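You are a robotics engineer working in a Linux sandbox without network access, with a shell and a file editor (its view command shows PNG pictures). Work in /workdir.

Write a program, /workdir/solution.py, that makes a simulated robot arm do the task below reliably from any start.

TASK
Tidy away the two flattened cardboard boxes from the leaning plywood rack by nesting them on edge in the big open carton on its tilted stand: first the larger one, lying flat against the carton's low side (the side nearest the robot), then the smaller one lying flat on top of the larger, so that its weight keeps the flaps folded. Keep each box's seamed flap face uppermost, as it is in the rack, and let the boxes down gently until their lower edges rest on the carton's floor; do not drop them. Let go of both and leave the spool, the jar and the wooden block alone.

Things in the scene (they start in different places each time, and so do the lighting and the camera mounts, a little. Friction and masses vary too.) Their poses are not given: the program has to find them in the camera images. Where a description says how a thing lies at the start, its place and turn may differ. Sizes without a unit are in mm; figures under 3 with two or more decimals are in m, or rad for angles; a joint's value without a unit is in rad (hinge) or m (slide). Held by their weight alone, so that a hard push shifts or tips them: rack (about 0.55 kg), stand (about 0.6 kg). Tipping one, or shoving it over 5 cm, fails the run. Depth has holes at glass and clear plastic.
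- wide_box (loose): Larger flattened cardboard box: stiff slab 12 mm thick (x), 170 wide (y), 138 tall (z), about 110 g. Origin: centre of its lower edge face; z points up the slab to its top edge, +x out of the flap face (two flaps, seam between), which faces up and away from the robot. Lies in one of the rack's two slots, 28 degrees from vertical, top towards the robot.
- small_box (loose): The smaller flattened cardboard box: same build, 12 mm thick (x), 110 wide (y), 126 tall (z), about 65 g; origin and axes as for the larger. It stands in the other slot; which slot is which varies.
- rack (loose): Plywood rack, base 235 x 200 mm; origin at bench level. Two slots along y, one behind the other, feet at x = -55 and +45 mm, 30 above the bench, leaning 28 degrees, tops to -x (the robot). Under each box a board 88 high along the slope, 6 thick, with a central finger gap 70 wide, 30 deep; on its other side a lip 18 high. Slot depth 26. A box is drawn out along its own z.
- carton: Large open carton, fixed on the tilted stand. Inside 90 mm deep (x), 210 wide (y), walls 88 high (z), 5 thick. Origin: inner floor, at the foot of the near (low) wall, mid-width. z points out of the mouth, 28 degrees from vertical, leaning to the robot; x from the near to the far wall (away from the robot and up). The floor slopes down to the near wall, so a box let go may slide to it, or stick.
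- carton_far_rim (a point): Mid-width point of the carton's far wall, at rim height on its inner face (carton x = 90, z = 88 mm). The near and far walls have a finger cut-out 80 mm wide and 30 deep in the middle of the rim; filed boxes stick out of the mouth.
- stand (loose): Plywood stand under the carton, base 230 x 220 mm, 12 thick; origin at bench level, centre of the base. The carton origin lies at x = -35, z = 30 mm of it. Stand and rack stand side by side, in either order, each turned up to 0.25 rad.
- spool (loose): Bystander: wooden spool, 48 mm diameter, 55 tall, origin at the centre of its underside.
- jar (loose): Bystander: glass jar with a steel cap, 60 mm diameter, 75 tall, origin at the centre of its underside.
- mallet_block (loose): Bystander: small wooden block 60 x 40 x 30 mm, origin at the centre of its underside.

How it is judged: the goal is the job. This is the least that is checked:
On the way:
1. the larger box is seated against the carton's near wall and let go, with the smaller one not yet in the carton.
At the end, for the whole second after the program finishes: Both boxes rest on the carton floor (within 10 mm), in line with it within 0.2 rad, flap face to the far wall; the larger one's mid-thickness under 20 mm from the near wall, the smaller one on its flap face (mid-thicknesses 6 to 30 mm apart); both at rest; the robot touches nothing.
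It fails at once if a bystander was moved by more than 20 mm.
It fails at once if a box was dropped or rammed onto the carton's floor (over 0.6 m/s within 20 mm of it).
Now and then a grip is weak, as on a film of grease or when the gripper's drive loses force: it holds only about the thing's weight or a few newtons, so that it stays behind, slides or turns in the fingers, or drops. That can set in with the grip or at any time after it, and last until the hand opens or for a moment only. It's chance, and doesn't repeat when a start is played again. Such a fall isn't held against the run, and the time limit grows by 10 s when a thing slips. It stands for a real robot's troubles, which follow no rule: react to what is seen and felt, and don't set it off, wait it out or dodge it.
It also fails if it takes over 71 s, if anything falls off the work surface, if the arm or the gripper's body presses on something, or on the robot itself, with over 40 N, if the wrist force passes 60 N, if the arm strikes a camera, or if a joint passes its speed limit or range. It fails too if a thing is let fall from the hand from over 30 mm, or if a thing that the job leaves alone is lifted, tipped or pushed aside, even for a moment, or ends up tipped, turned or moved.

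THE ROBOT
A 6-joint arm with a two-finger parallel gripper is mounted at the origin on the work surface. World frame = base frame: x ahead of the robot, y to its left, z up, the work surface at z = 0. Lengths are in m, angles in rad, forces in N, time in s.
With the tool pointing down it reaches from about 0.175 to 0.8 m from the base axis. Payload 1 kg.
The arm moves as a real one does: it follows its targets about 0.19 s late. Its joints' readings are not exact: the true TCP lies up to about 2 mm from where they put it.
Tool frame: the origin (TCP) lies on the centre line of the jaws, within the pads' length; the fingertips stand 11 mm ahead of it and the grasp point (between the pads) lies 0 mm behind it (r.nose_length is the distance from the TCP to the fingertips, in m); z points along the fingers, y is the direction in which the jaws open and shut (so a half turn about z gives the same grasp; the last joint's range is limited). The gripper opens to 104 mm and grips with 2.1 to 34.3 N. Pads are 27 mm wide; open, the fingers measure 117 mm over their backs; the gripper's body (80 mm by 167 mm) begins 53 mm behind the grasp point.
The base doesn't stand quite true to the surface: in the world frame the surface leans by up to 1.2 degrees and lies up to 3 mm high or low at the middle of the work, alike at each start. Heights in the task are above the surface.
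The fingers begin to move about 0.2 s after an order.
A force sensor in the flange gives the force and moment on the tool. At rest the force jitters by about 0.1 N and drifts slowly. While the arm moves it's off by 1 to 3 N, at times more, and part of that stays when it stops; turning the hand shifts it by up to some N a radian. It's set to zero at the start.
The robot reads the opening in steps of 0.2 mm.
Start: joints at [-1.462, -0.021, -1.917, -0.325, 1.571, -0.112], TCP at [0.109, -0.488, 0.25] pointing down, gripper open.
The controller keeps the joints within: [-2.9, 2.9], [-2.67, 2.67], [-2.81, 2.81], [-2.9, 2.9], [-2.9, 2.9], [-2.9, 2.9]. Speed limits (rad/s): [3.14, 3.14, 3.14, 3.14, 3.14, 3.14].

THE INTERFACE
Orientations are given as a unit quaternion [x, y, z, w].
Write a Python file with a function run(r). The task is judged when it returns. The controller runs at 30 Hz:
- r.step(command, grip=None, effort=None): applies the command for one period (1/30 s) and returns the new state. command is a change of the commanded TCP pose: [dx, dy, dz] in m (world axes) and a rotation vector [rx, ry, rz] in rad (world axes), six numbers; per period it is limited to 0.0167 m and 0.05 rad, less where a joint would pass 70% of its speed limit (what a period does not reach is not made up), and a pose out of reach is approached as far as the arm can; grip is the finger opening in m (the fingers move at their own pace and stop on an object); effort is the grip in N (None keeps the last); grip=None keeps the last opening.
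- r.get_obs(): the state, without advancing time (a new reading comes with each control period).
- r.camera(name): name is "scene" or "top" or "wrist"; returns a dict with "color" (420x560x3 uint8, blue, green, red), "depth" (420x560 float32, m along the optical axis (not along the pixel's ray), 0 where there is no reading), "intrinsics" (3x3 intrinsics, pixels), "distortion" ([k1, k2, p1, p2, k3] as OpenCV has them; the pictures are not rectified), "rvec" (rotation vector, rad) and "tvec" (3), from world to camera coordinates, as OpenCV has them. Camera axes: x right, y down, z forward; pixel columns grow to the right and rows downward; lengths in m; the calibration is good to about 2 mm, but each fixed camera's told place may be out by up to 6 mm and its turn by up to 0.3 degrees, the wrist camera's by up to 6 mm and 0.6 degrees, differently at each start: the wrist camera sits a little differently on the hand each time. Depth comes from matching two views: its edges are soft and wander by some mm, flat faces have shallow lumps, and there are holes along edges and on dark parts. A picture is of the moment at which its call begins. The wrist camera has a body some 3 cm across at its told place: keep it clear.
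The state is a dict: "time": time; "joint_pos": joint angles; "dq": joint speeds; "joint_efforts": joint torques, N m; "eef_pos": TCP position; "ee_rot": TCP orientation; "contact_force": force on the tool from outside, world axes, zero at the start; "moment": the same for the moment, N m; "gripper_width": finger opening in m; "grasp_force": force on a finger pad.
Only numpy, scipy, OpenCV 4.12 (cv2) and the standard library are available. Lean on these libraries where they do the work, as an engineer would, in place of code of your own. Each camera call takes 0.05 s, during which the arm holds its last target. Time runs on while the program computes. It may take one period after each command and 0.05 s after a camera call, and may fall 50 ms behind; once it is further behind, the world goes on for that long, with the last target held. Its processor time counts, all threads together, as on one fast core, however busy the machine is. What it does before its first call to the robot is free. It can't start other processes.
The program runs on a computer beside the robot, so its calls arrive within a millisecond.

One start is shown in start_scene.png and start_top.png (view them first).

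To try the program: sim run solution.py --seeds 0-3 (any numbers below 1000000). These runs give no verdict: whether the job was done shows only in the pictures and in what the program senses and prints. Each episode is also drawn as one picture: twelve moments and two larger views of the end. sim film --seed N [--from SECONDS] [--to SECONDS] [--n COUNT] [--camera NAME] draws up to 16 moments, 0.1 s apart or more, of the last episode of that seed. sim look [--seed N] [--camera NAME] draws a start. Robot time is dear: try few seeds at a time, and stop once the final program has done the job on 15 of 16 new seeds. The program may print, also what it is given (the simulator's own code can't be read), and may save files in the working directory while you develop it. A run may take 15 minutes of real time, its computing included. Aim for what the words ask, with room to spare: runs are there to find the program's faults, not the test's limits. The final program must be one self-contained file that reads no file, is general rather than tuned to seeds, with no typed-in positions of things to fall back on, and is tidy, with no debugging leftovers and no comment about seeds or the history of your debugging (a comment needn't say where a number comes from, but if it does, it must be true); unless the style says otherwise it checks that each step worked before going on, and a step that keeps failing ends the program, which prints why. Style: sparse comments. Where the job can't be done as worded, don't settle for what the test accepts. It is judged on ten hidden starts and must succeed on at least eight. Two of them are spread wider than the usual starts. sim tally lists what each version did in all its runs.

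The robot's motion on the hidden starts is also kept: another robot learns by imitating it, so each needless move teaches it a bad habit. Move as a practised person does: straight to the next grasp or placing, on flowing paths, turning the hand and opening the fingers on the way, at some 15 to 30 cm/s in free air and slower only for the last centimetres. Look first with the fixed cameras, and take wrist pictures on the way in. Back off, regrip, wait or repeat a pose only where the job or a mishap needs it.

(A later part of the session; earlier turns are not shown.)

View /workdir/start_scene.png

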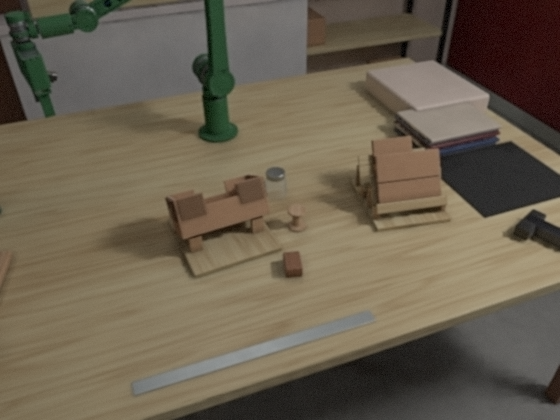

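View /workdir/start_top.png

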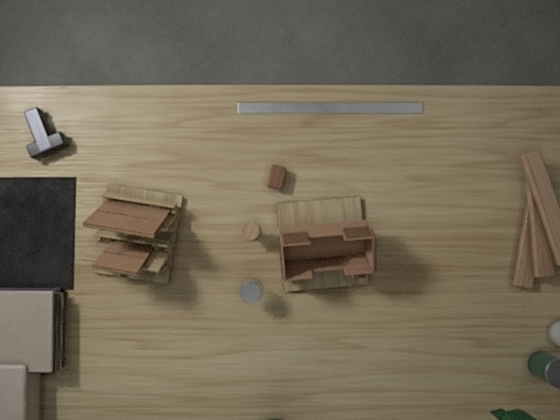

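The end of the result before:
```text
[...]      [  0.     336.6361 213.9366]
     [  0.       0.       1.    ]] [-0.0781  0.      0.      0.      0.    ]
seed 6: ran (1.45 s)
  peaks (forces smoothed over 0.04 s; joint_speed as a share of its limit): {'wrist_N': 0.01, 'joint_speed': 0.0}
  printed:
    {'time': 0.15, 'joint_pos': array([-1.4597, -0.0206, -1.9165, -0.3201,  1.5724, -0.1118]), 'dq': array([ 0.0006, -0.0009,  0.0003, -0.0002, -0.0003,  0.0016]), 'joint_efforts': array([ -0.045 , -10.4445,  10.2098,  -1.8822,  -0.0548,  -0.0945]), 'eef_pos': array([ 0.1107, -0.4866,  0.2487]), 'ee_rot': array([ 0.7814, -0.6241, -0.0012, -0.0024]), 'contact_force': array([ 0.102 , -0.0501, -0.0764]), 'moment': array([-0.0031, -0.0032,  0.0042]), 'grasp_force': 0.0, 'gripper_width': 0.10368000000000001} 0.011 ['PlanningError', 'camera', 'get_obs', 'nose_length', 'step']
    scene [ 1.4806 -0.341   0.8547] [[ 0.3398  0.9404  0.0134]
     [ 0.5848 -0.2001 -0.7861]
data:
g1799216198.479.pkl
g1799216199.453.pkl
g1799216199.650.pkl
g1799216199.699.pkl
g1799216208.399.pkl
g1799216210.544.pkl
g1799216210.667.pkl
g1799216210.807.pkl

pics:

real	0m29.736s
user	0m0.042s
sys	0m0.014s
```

```bash
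cd /workdir; cat > viz.py <<'E'
import numpy as np, pickle, glob, cv2
def cloud(c):
    h,w=c['depth'].shape
    uv=np.stack(np.meshgrid(np.arange(w),np.arange(h)),-1).reshape(-1,1,2).astype(np.float32)
    n=cv2.undistortPoints(uv,np.array(c['intrinsics']),np.array(c['distortion'])).reshape(h,w,2)
    p=np.dstack([n,np.ones((h,w))])*c['depth'][...,None]
    R=cv2.Rodrigues(np.array(c['rvec']))[0]
    return (p-np.array(c['tvec']).ravel())@R
def hm(c,top=0.2):
    P=cloud(c); im=cv2.applyColorMap(np.clip((P[...,2]+.02)/top*255,0,255).astype(np.uint8),cv2.COLORMAP_TURBO); im[c['depth']==0]=0; return im
if __name__=='__main__':
  D=[pickle.load(open(f,'rb')) for f in sorted(glob.glob('data/g*'))]
  cv2.imwrite('pics/a.png',np.vstack([np.hstack([d['top']['color'][80:380] for d in D[i:i+2]]) for i in (0,2,4,6)]))
  rows=[]
  for d in D[:2]:
    rows.append(np.hstack([cv2.resize(x,None,fx=2,fy=2,interpolation=cv2.INTER_NEAREST) for x in(d['top']['color'][140:340,40:500],hm(d['top'])[140:340,40:500])]))
    rows.append(np.hstack([cv2.resize(x,None,fx=2,fy=2,interpolation=cv2.INTER_NEAREST) for x in(d['scene']['color'][100:300,60:520],hm(d['scene'])[100:300,60:520])]))
  cv2.imwrite('pics/b.png',np.vstack(rows))
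  cv2.imwrite('pics/c.png',np.hstack([D[0]['wrist']['color'],hm(D[0]['wrist'],.35)]))
E
python3 viz.py; ls pics
```

View /workdir/pics/a.png

View /workdir/pics/b.png

View /workdir/pics/c.png

```text
a.png
b.png
c.png
```

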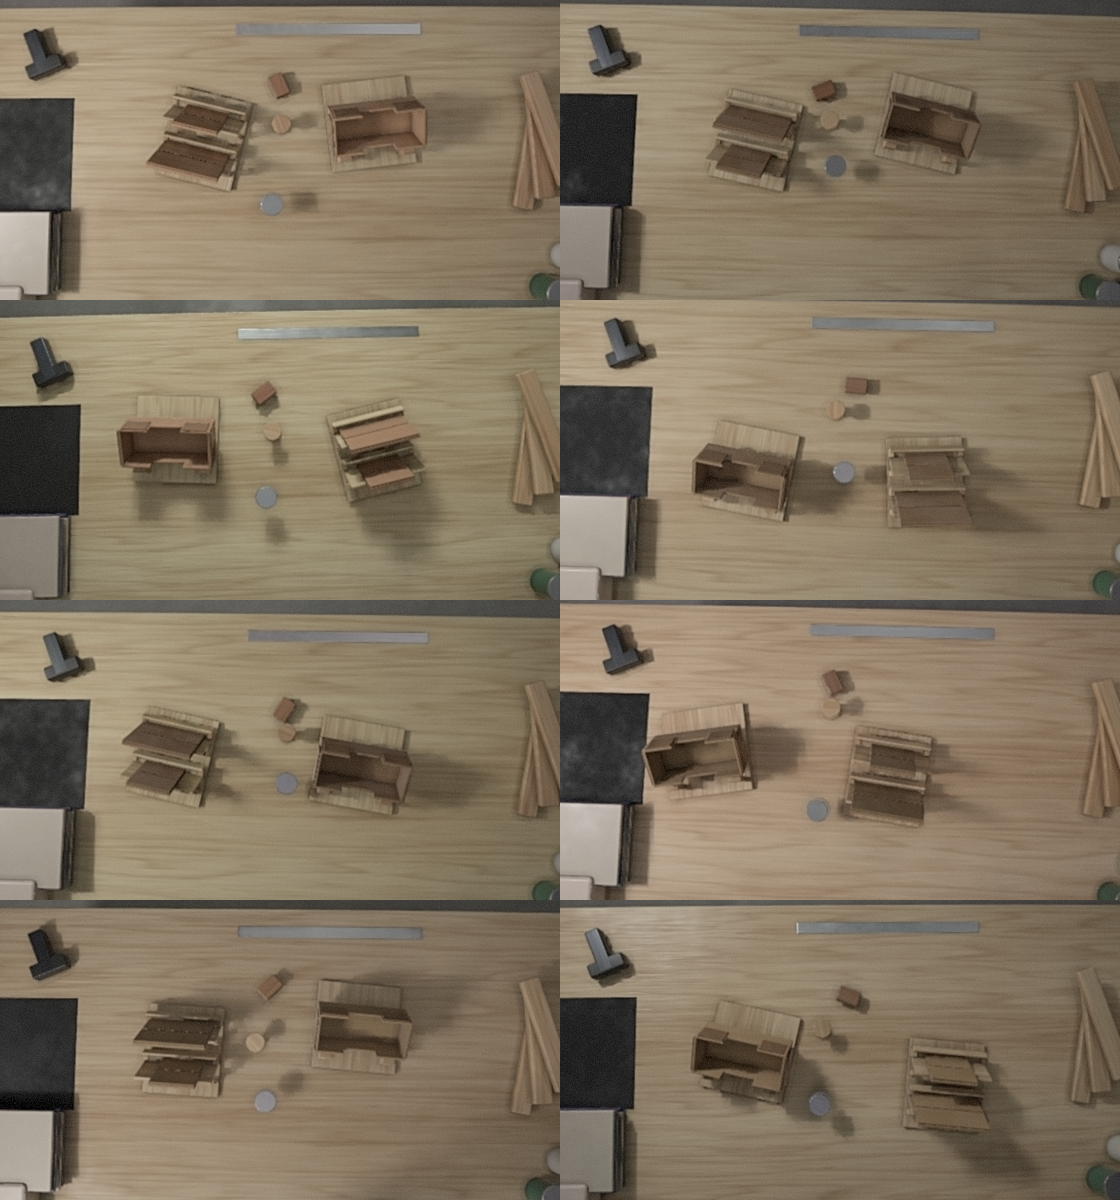

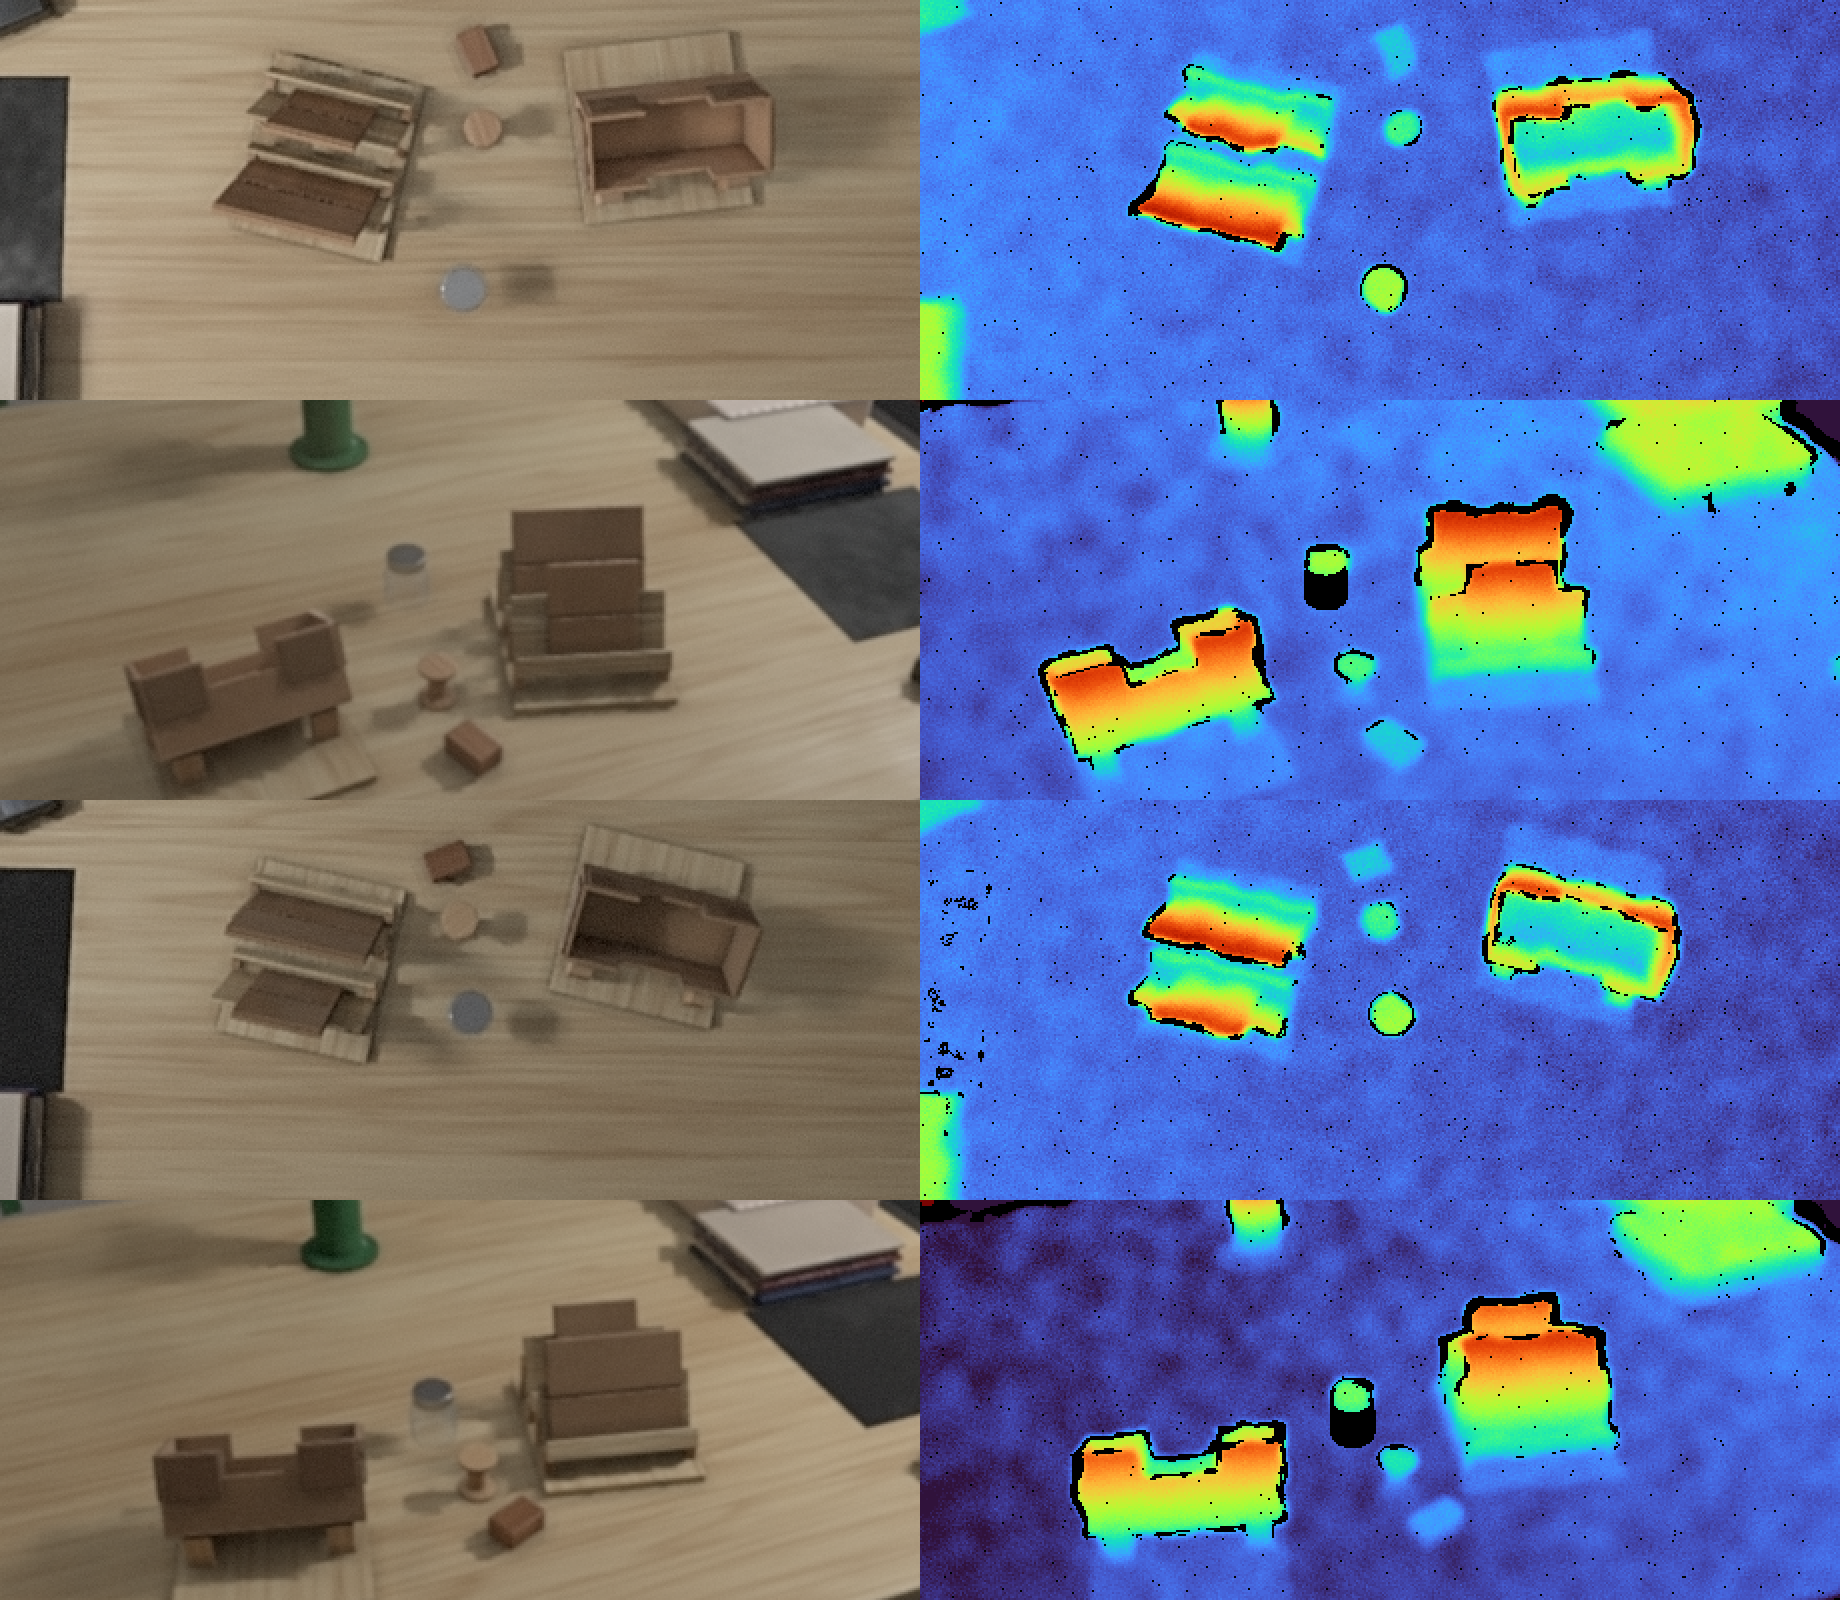

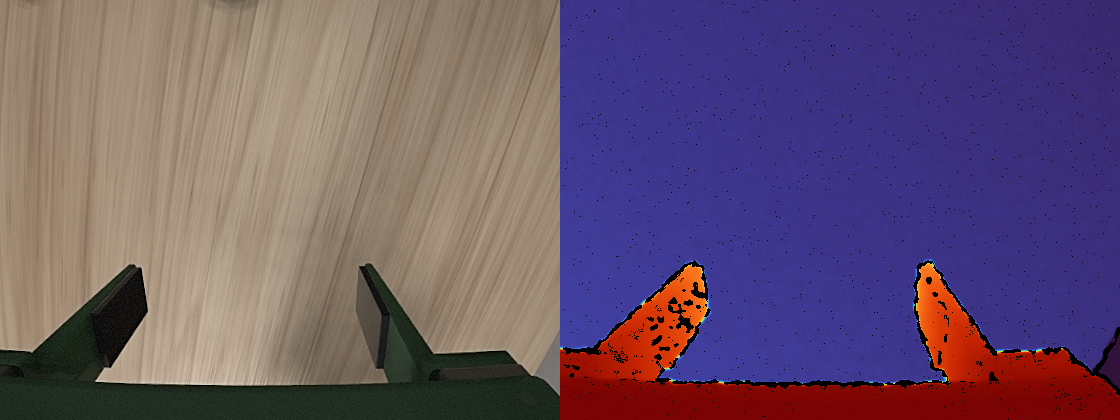

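```bash
cd /workdir; cat > per.py <<'E'
import numpy as np, cv2
from scipy.spatial.transform import Rotation as Rot
cv2.setNumThreads(1)
LEAN=np.radians(28)
def pose(R=np.eye(3),p=(0,0,0)):
    T=np.eye(4);T[:3,:3]=R;T[:3,3]=p;return T
def shift(x=0,y=0,z=0): return pose(p=(x,y,z))
def turn(x=0,y=0,z=0): return pose(cv2.Rodrigues(np.array([x,y,z],float))[0])
def apply(T,P): return P@T[:3,:3].T+T[:3,3]
inv=np.linalg.inv
def block(x0,x1,y0,y1,z0,z1): return np.array([[x0,y0,z0],[x1,y1,z1]])/1000
CARTON=[block(-5,95,-110,110,-5,0),block(-5,95,-110,-105,0,88),block(-5,95,105,110,0,88)]
for x in(-5,90): CARTON+=[block(x,x+5,-110,110,0,58),block(x,x+5,-110,-40,0,88),block(x,x+5,40,110,0,88)]
WIDE=[block(-6,6,-85,85,0,138)];SMALL=[block(-6,6,-55,55,0,126)]
SLOT=[block(-12,-6,-90,90,0,58),block(-12,-6,-90,-35,0,88),block(-12,-6,35,90,0,88),block(20,26,-90,90,0,18),block(-12,26,-90,90,-6,0)]
CIS=shift(-.035,0,.03)@turn(y=-LEAN)
SIR=[shift(x,0,.03)@turn(y=-LEAN) for x in(-.055,.045)]
def cloud(c,st=1):
    d=c['depth'][::st,::st];v,u=np.nonzero(d>0)
    n=cv2.undistortPoints(np.c_[u,v].astype(np.float32)[:,None]*st,np.array(c['intrinsics']),np.array(c['distortion']))[:,0]
    p=np.c_[n,np.ones(len(n))]*d[v,u,None]
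    R=cv2.Rodrigues(np.array(c['rvec']))[0]
    return (p-np.array(c['tvec']).ravel())@R
def bench(P):
    P=P[(abs(P[:,2])<.04)&(np.hypot(P[:,0],P[:,1])<.8)&(P[:,0]>.1)][::7]
    A=np.c_[P[:,:2],np.ones(len(P))];k=np.ones(len(P),bool)
    for tol in(.015,.008,.005,.004):
        c=np.linalg.lstsq(A[k],P[k,2],rcond=None)[0];k=abs(A@c-P[:,2])<tol
    return shift(z=c[2])@turn(c[1],-c[0],0)
CELL=.006
def hmap(P,lo,shape):
    ij=np.floor((P[:,:2]-lo)/CELL).astype(int);k=((ij>=0)&(ij<shape)).all(1)
    H=np.zeros(shape,np.float32);np.maximum.at(H,tuple(ij[k].T),P[k,2]);return H
def fill(parts):
    return np.vstack([apply(T,np.stack(np.meshgrid(*[np.linspace(a,b,int((b-a)/.004)+2) for a,b in B.T]),-1).reshape(-1,3)) for T,Bs in parts for B in Bs])
YAWS=np.arange(-.48,.49,.06)
def templates(parts):
    P=fill(parts);return [cv2.GaussianBlur(hmap(apply(turn(z=a),P),-22*CELL,(44,44)),(0,0),1) for a in YAWS]
TS=templates([(CIS,CARTON),(np.eye(4),[block(-115,115,-110,110,0,12)])])
TR=[templates([(SIR[i],WIDE+SLOT),(SIR[1-i],SMALL+SLOT),(np.eye(4),[block(-117,117,-100,100,0,12)])]) for i in(0,1)]
def match(H,lo,ts):
    best=(9e9,)
    for a,t in zip(YAWS,ts):
        s,_,(j,i),_=cv2.minMaxLoc(cv2.matchTemplate(H,t,cv2.TM_SQDIFF))
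        if s<best[0]: best=(s,shift(*(lo+(np.array([i,j])+22)*CELL))@turn(z=a))
    return best
def coarse(top):
    P=cloud(top);B=bench(P);P=apply(inv(B),P);P=P[P[:,2]<.2];lo=np.array([.05,-.7])
    H=cv2.GaussianBlur(hmap(P,lo,(140,234)),(0,0),1)
    s=match(H,lo,TS);r=[match(H,lo,t) for t in TR];w=int(r[1][0]<r[0][0])
    return B,B@s[1],B@r[w][1],w,(s[0],r[0][0],r[1][0])
def draw(c,parts,sc=2,im=None,col=(0,255,0)):
    if im is None: im=cv2.resize(c['color'],None,fx=sc,fy=sc,interpolation=cv2.INTER_CUBIC)
    for T,Bs in parts:
        for B in Bs:
            V=np.array([[B[i,0],B[j,1],B[k,2]] for i in(0,1) for j in(0,1) for k in(0,1)])
            for a in range(8):
                for b in(1,2,4):
                    if not a&b:
                        uv=cv2.projectPoints(apply(T,np.linspace(V[a],V[a|b],6)),np.array(c['rvec']),np.array(c['tvec']),np.array(c['intrinsics']),np.array(c['distortion']))[0][:,0]
                        cv2.polylines(im,[np.clip(((uv+.5)*sc-.5)*16,-1e6,1e6).astype(np.int32)],False,col,1,cv2.LINE_AA,4)
    return im
if __name__=='__main__':
    import pickle,glob,time
    np.set_printoptions(precision=4,suppress=True)
    ims=[]
    for f in sorted(glob.glob('data/g*')):
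        d=pickle.load(open(f,'rb'));t=time.time();B,S,R,w,sc=coarse(d['top'])
        print(round(time.time()-t,3),B[:3,2],(B@[.5,0,0,1])[2].round(4),S[:2,3],R[:2,3],w,np.array(sc))
        ims.append(draw(d['top'],[(S@CIS,CARTON),(R@SIR[w],WIDE),(R@SIR[1-w],SMALL)])[260:680,120:1000])
    cv2.imwrite('pics/a.png',np.vstack([np.hstack(ims[i:i+2]) for i in(0,2,4,6)]))
E
python3 per.py
```

View /workdir/pics/a.png

```text
0.297 [-0.0003 -0.0128  0.9999] 0.0054 [ 0.632 -0.25 ] [0.62  0.176] 0 [0.2282 0.2512 1.1636]
0.217 [-0.004  -0.012   0.9999] 0.0023 [ 0.644 -0.25 ] [0.614 0.2  ] 1 [0.3849 0.8391 0.2104]
0.247 [ 0.0009 -0.0162  0.9999] 0.0029 [0.596 0.278] [ 0.584 -0.244] 1 [0.2993 0.9441 0.265 ]
0.205 [ 0.0004 -0.0081  1.    ] -0.0047 [0.476 0.248] [ 0.488 -0.22 ] 0 [0.296  0.2097 1.0697]
0.242 [ 0.0021 -0.0114  0.9999] -0.0067 [ 0.53  -0.208] [0.572 0.29 ] 1 [0.2558 0.9116 0.2438]
0.232 [-0.0047 -0.0106  0.9999] -0.0033 [0.548 0.362] [ 0.524 -0.124] 0 [0.3412 0.2039 1.0793]
0.282 [-0.0011 -0.0064  1.    ] -0.0008 [ 0.626 -0.226] [0.59  0.236] 1 [0.2137 0.9438 0.3139]
0.319 [-0.0003 -0.0121  0.9999] -0.0048 [0.548 0.224] [ 0.482 -0.292] 0 [0.2858 0.2453 0.9892]
```

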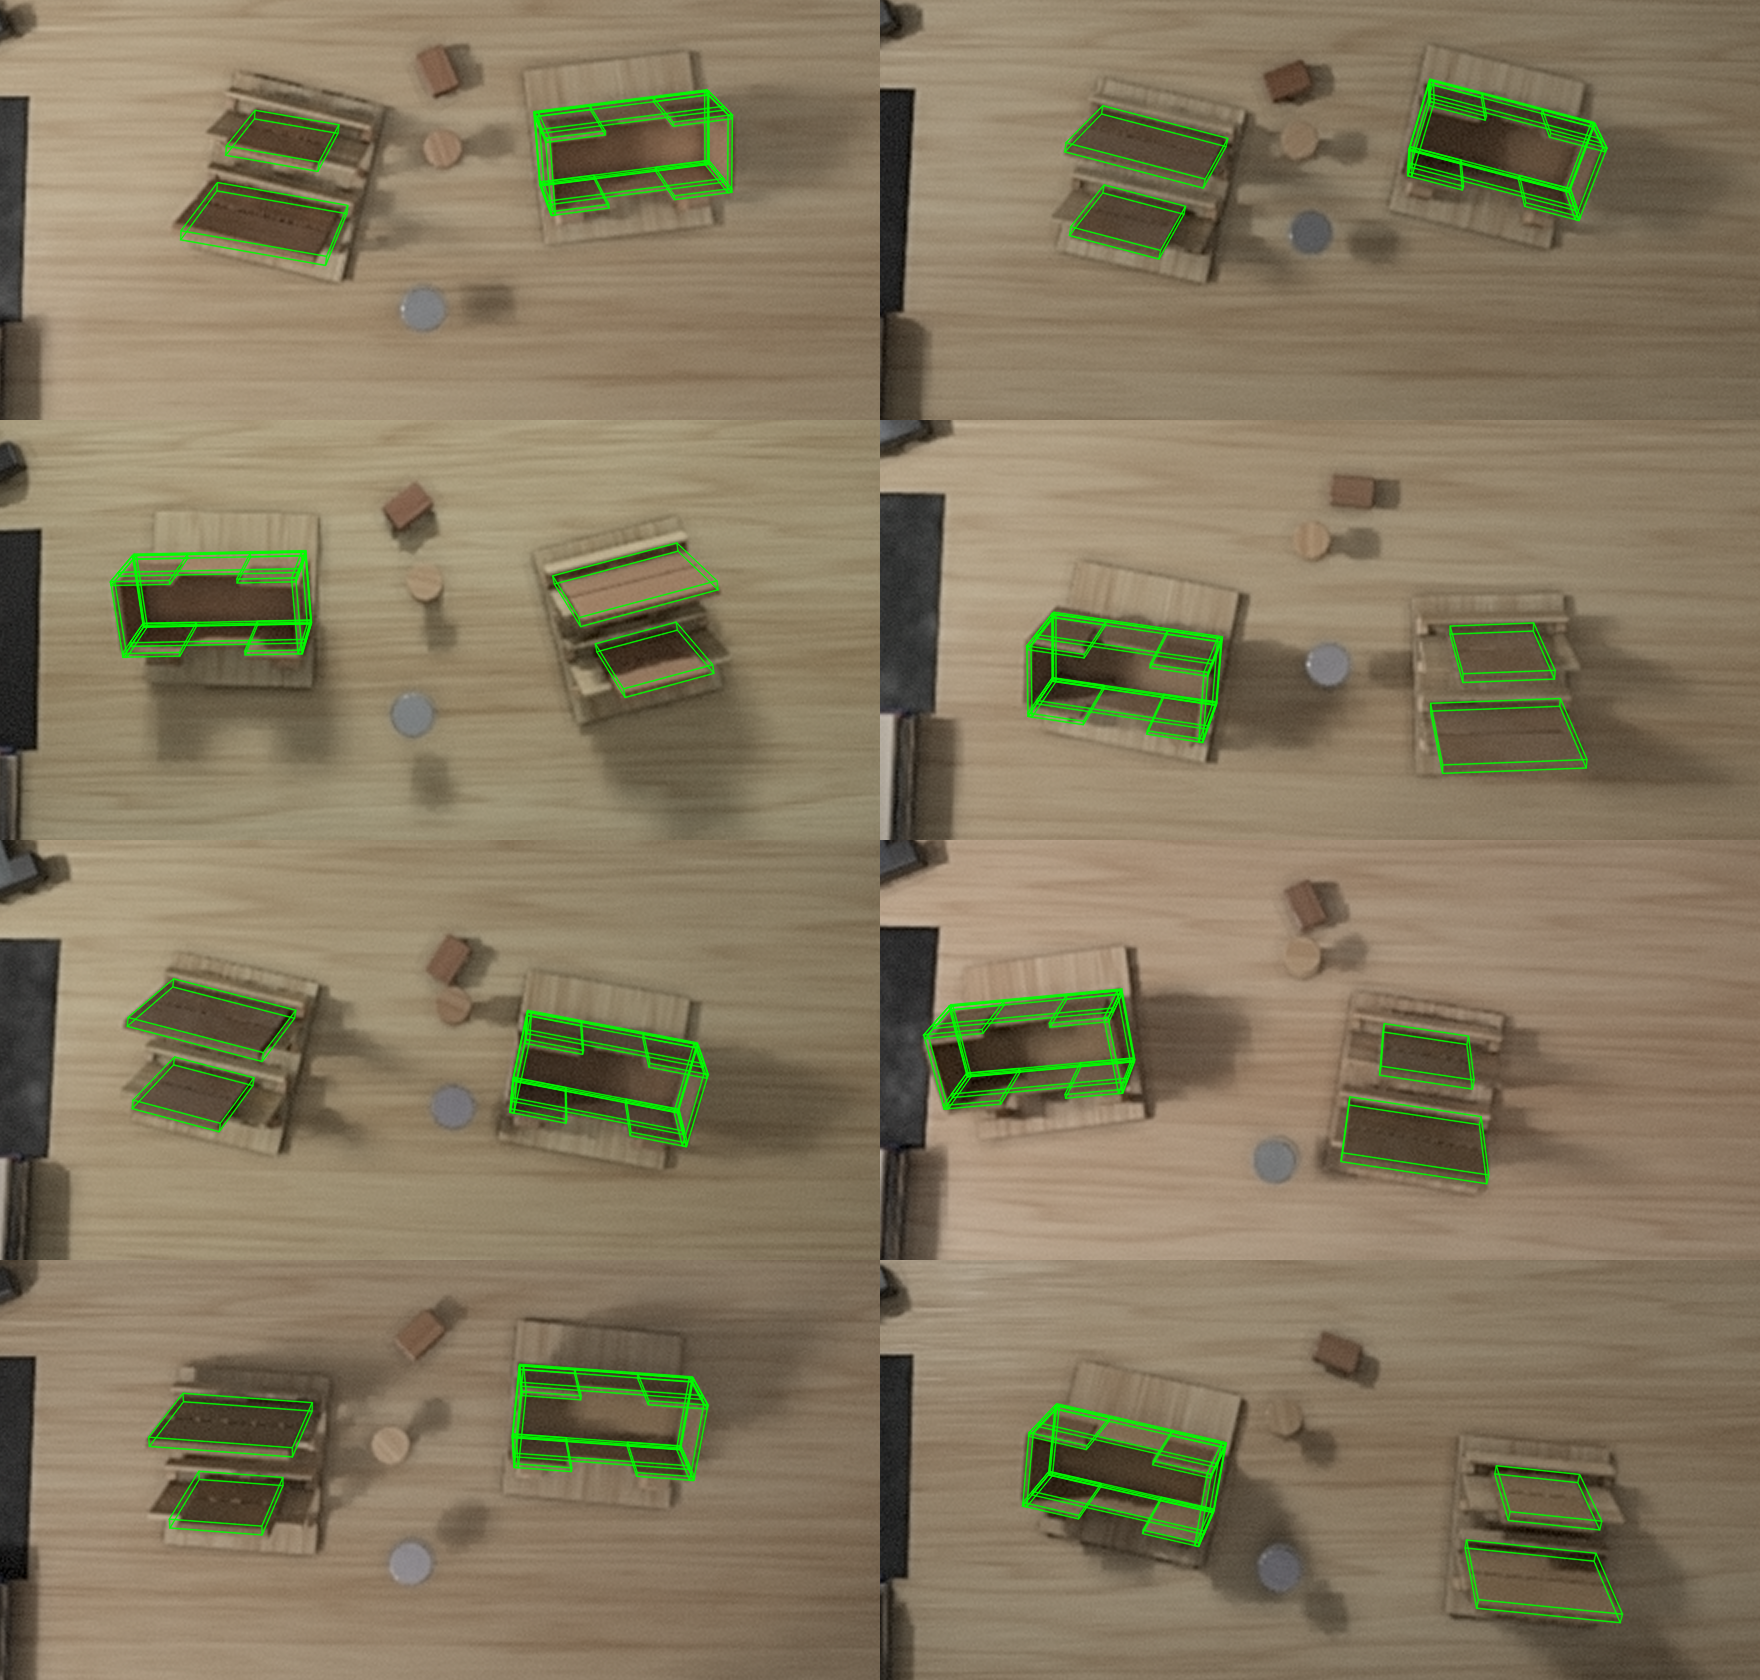

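```bash
cd /workdir; sed '/^if __name__/,$d' per.py > ex.py; cat >> ex.py <<'E'
import pickle,time,collections
G=pose(np.array([[0,-1,0],[-1,0,0],[0,0,-1.]]))
REF=Rot.from_matrix(G[:3,:3])
def vec(T): return np.r_[T[:3,3],(Rot.from_matrix(T[:3,:3])*REF.inv()).as_rotvec()]
class Arm:
    def __init__(s,r):
        s.r=r;s.o=r.get_obs();s.cmd=vec(pose(Rot.from_quat(s.o['ee_rot']).as_matrix(),s.o['eef_pos']));s.q=collections.deque([s.cmd]*8,8);s.grip=None;s.eff=None;s.log=[];s.pics=[]
    def tick(s,v=None):
        s.q.append(s.q[-1] if v is None else v);n=np.mean(s.q,0)
        s.o=s.r.step(np.r_[n[:3]-s.cmd[:3],(Rot.from_rotvec(n[3:])*Rot.from_rotvec(s.cmd[3:]).inv()).as_rotvec()],s.grip,s.eff);s.cmd=n
        s.log.append(dict(s.o,cmd=n,grip=s.grip))
    def go(s,T,v):
        a=s.q[-1];b=vec(T);n=int(np.ceil(30*max(np.linalg.norm((b-a)[:3])/v,np.linalg.norm((b-a)[3:])/1.)))
        for i in range(n): s.tick(a+(b-a)*(i+1)/n)
    def wait(s,n):
        for i in range(n): s.tick()
    def pic(s,tag,name='wrist'):
        o=s.r.get_obs();c=s.r.camera(name);s.pics.append(dict(c,tag=tag,obs=o))
def run(r):
    a=Arm(r);a.pic('start');a.pic('top','top');B,S,R,w,_=coarse(a.pics[-1])
    W=R@SIR[w];C=S@CIS;a.grip=.05
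    a.go(W@shift(0,0,.27)@G,.25);a.pic('moving');a.wait(20);a.pic('w270')
    a.go(W@shift(0,0,.2)@G,.25);a.wait(20);a.pic('w200')
    a.go(W@shift(0.004,0,.125)@G,.1);a.wait(20);a.pic('w125')
    a.grip=0;a.eff=20;a.wait(30);a.pic('held')
    a.go(W@shift(0.004,0,.26)@G,.15);a.pic('lifting');a.wait(20);a.pic('lifted');a.pic('sc','scene')
    a.go(C@shift(0.03,0,.26)@G,.25);a.pic('moving');a.wait(20);a.pic('c260')
    a.go(C@shift(0.03,0,.19)@G,.15);a.wait(20);a.pic('c190')
    a.go(C@shift(0.02,0,.145)@G,.1);a.wait(20);a.pic('c145');f0=a.o['contact_force']
    for z in np.arange(.145,.105,-.0007):
        a.tick(vec(C@shift(.02,0,z)@G))
        if (a.o['contact_force']-f0)@C[:3,2]>4:break
    a.wait(20);a.pic('down');a.grip=.03;a.wait(30);a.pic('open')
    a.go(C@shift(0.02,0,.22)@G,.15);a.wait(20);a.pic('after')
    pickle.dump(dict(log=a.log,pics=a.pics,B=B,S=S,R=R,w=w),open(f'data/e{S[0,3]:.3f}_{S[1,3]:.3f}.pkl','wb'))
E
sim run ex.py --seeds 0-1; ls data pics
```

```text
seed 0: ran (20.36 s, 0.07 s of it while the program computed)
  peaks (forces smoothed over 0.04 s; joint_speed as a share of its limit): {'wrist_N': 10.15, 'joint_speed': 0.35}
seed 1: ran (19.97 s, 0.32 s of it while the program computed)
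  peaks (forces smoothed over 0.04 s; joint_speed as a share of its limit): {'wrist_N': 10.62, 'joint_speed': 0.25}
seed 0 drawn, picture: /workdir/pics/film_10_0.png
seed 1 drawn, picture: /workdir/pics/film_10_1.png
2 run
data:
e0.596_0.278.pkl
e0.632_-0.250.pkl
g1799216198.479.pkl
g1799216199.453.pkl
g1799216199.650.pkl
g1799216199.699.pkl
g1799216208.399.pkl
g1799216210.544.pkl
g1799216210.667.pkl
g1799216210.807.pkl

pics:
a.png
b.png
c.png
film_10_0.png
film_10_1.png
```

View /workdir/pics/film_10_0.png

```bash
cd /workdir; cat > v2.py <<'E'
import pickle,sys,numpy as np,cv2
from viz import hm
d=pickle.load(open(sys.argv[1],'rb'))
ps=[p for p in d['pics'] if p['tag'] in sys.argv[2].split(',')]
ims=[np.vstack([p['color'],hm(p,.33)]) for p in ps]
cv2.imwrite(sys.argv[3],np.vstack([np.hstack(ims[i:i+3]) for i in range(0,len(ims)-2,3)]))
E
python3 v2.py data/e0.632*.pkl moving,w270,w200,held,lifted pics/a.png;python3 v2.py data/e0.632*.pkl c260,c190,c145,down,open,after pics/b.png
```

View /workdir/pics/a.png

View /workdir/pics/b.png

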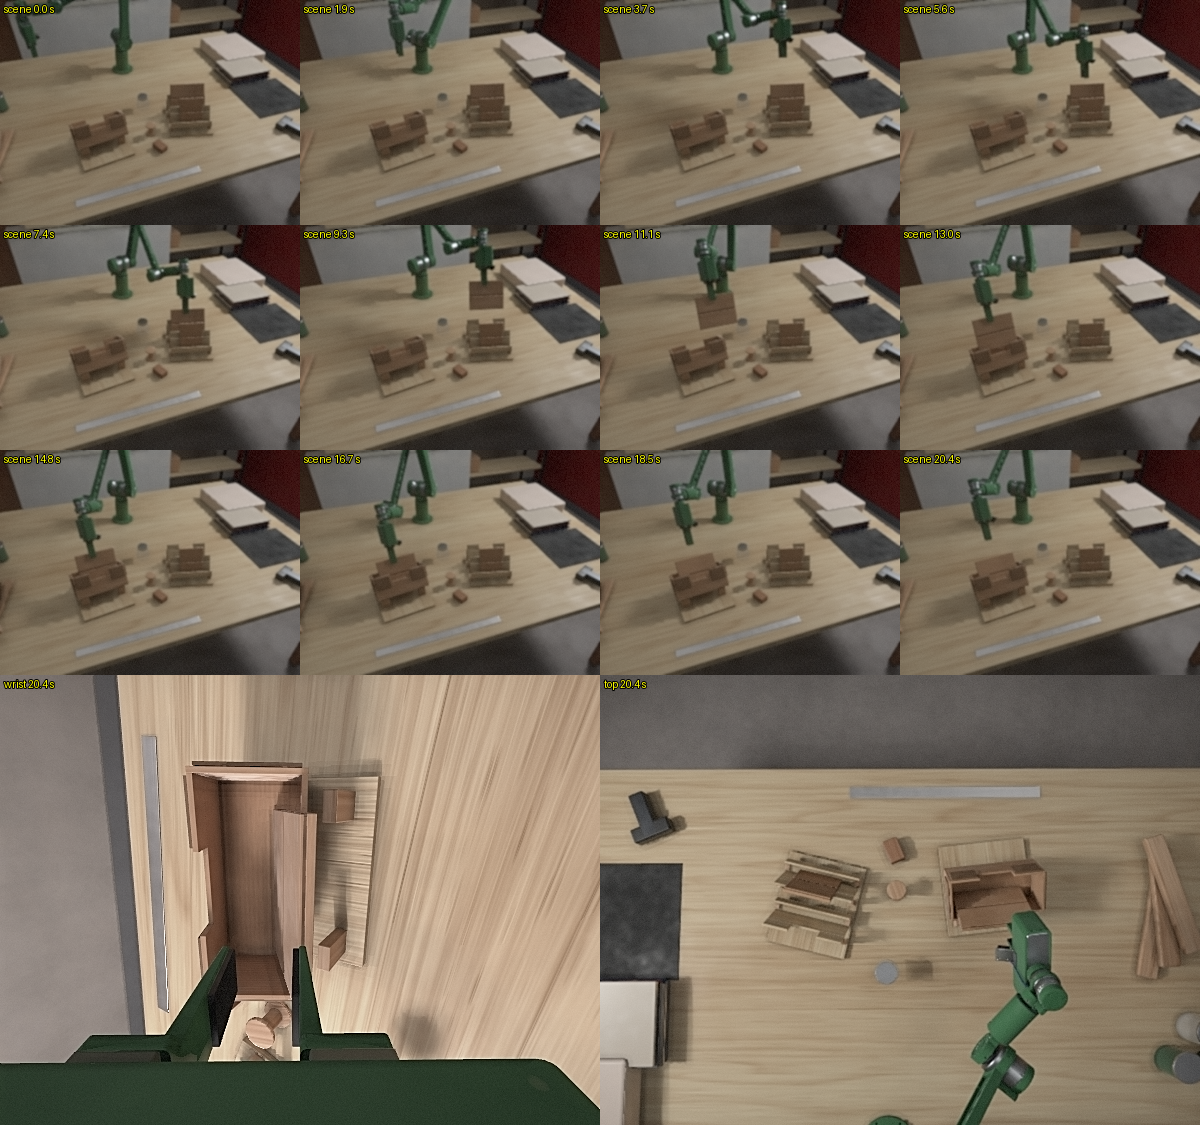

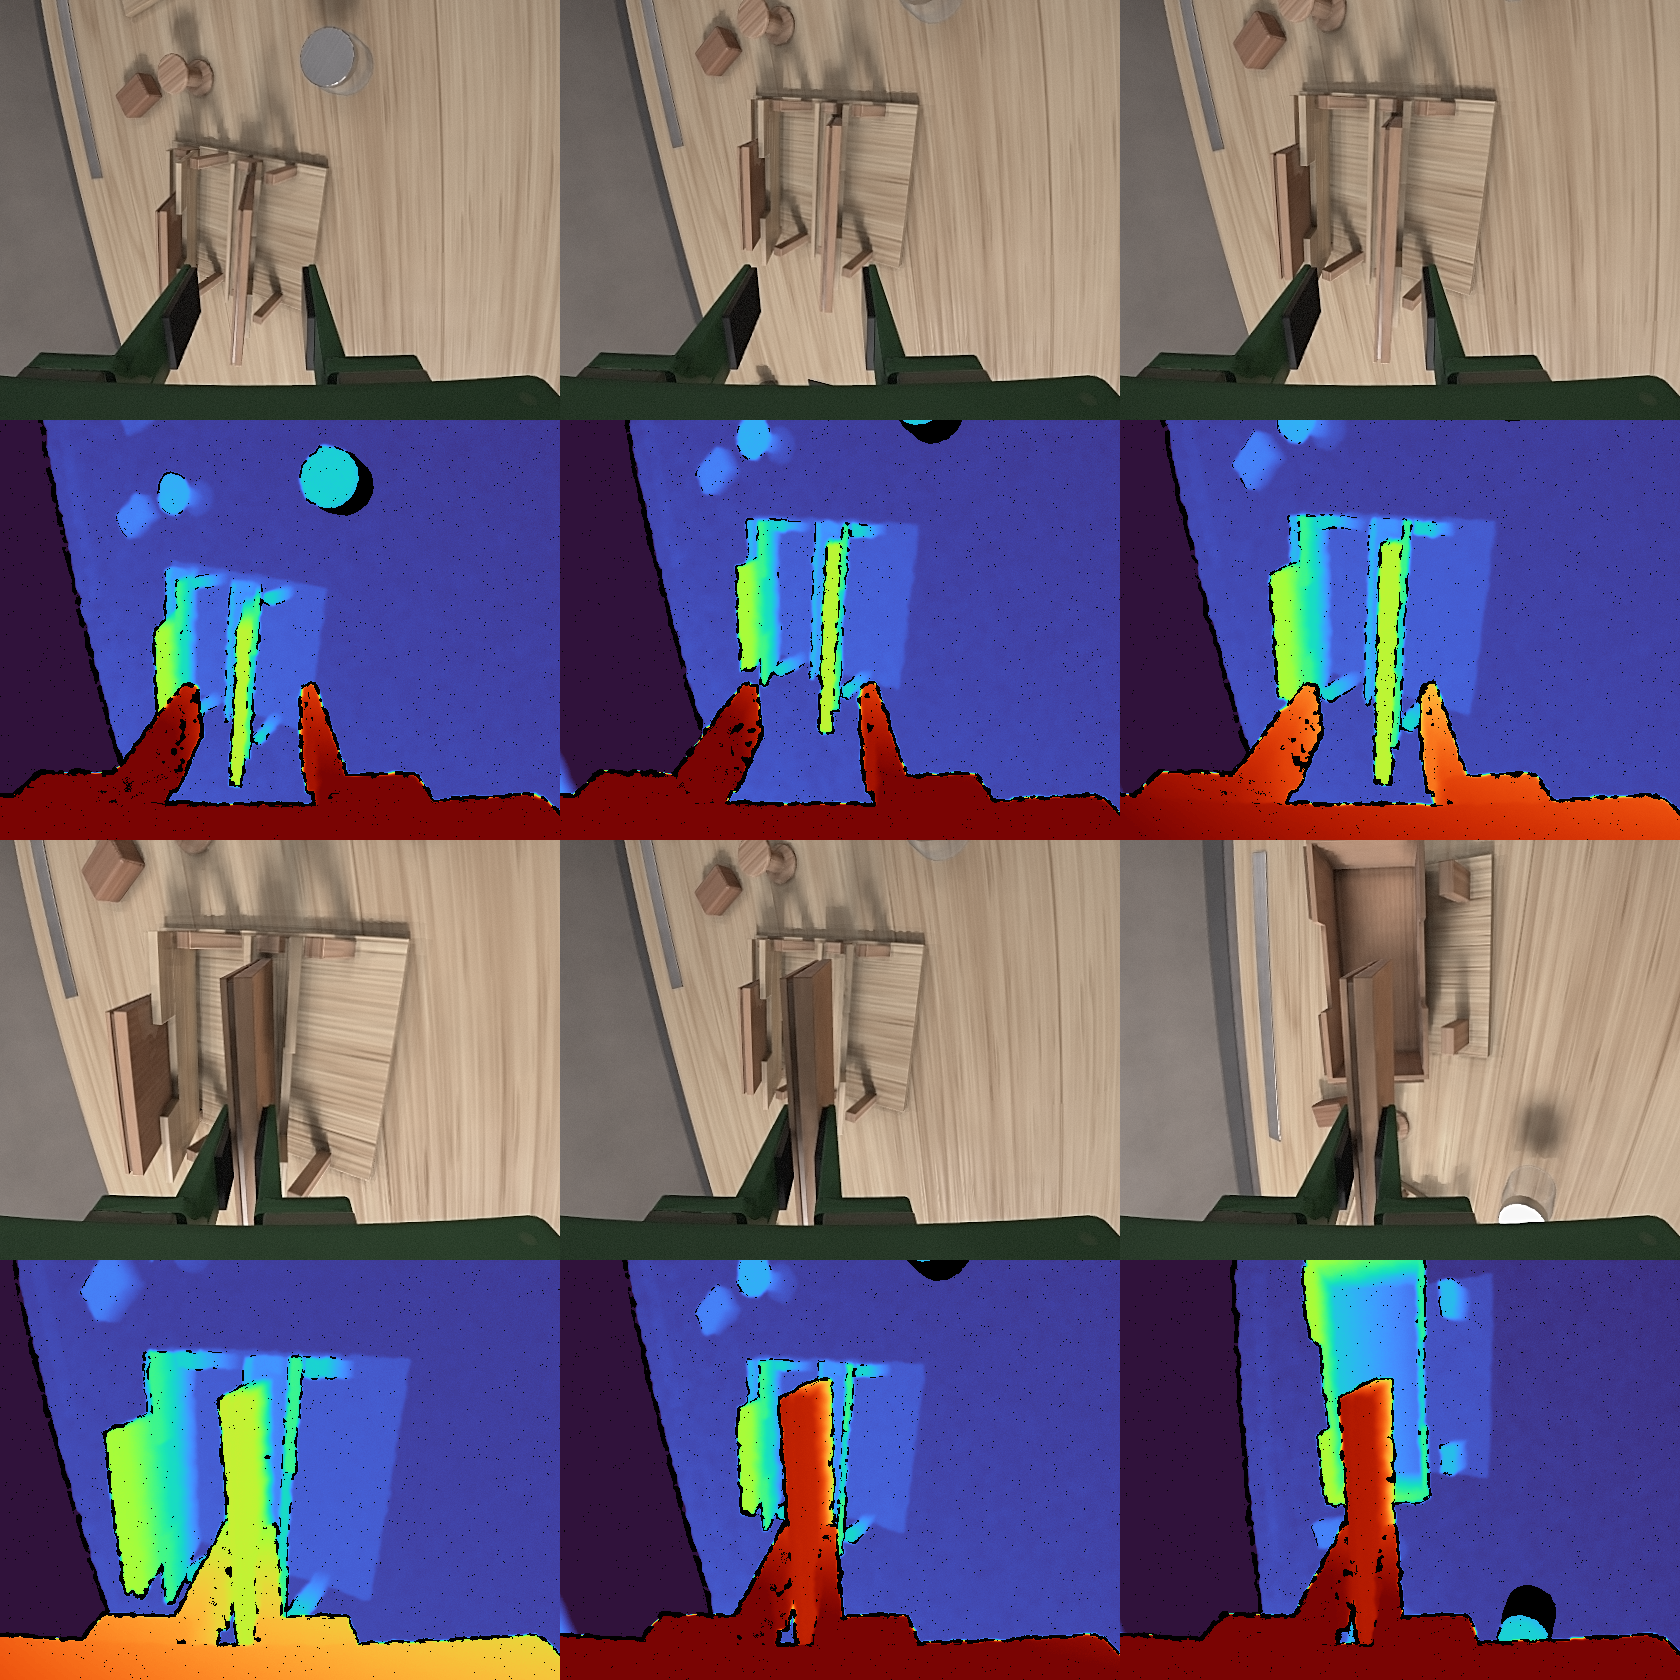

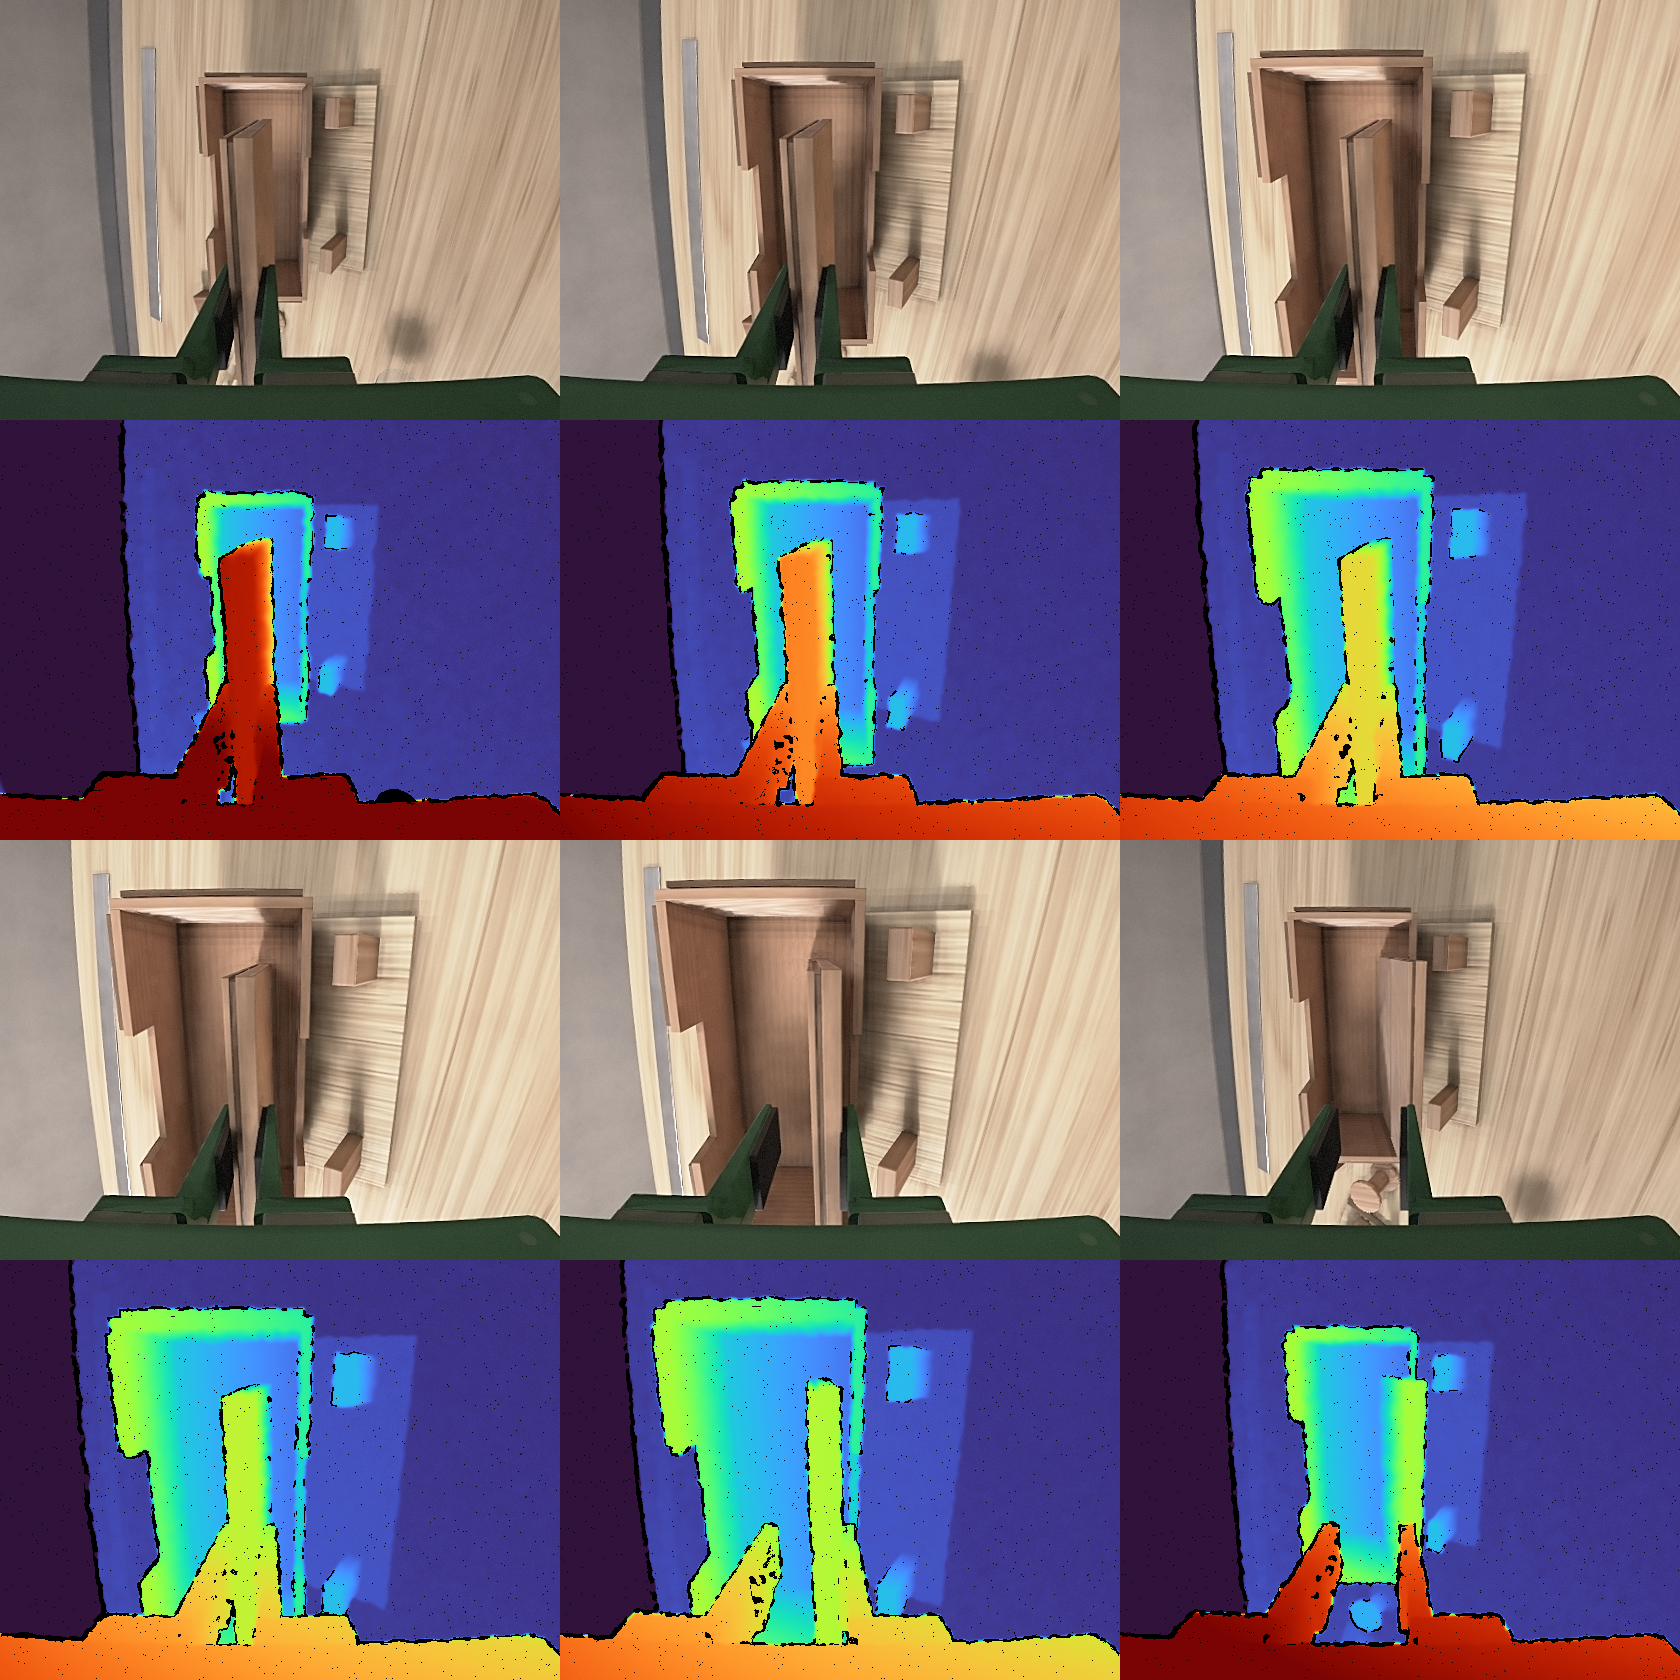

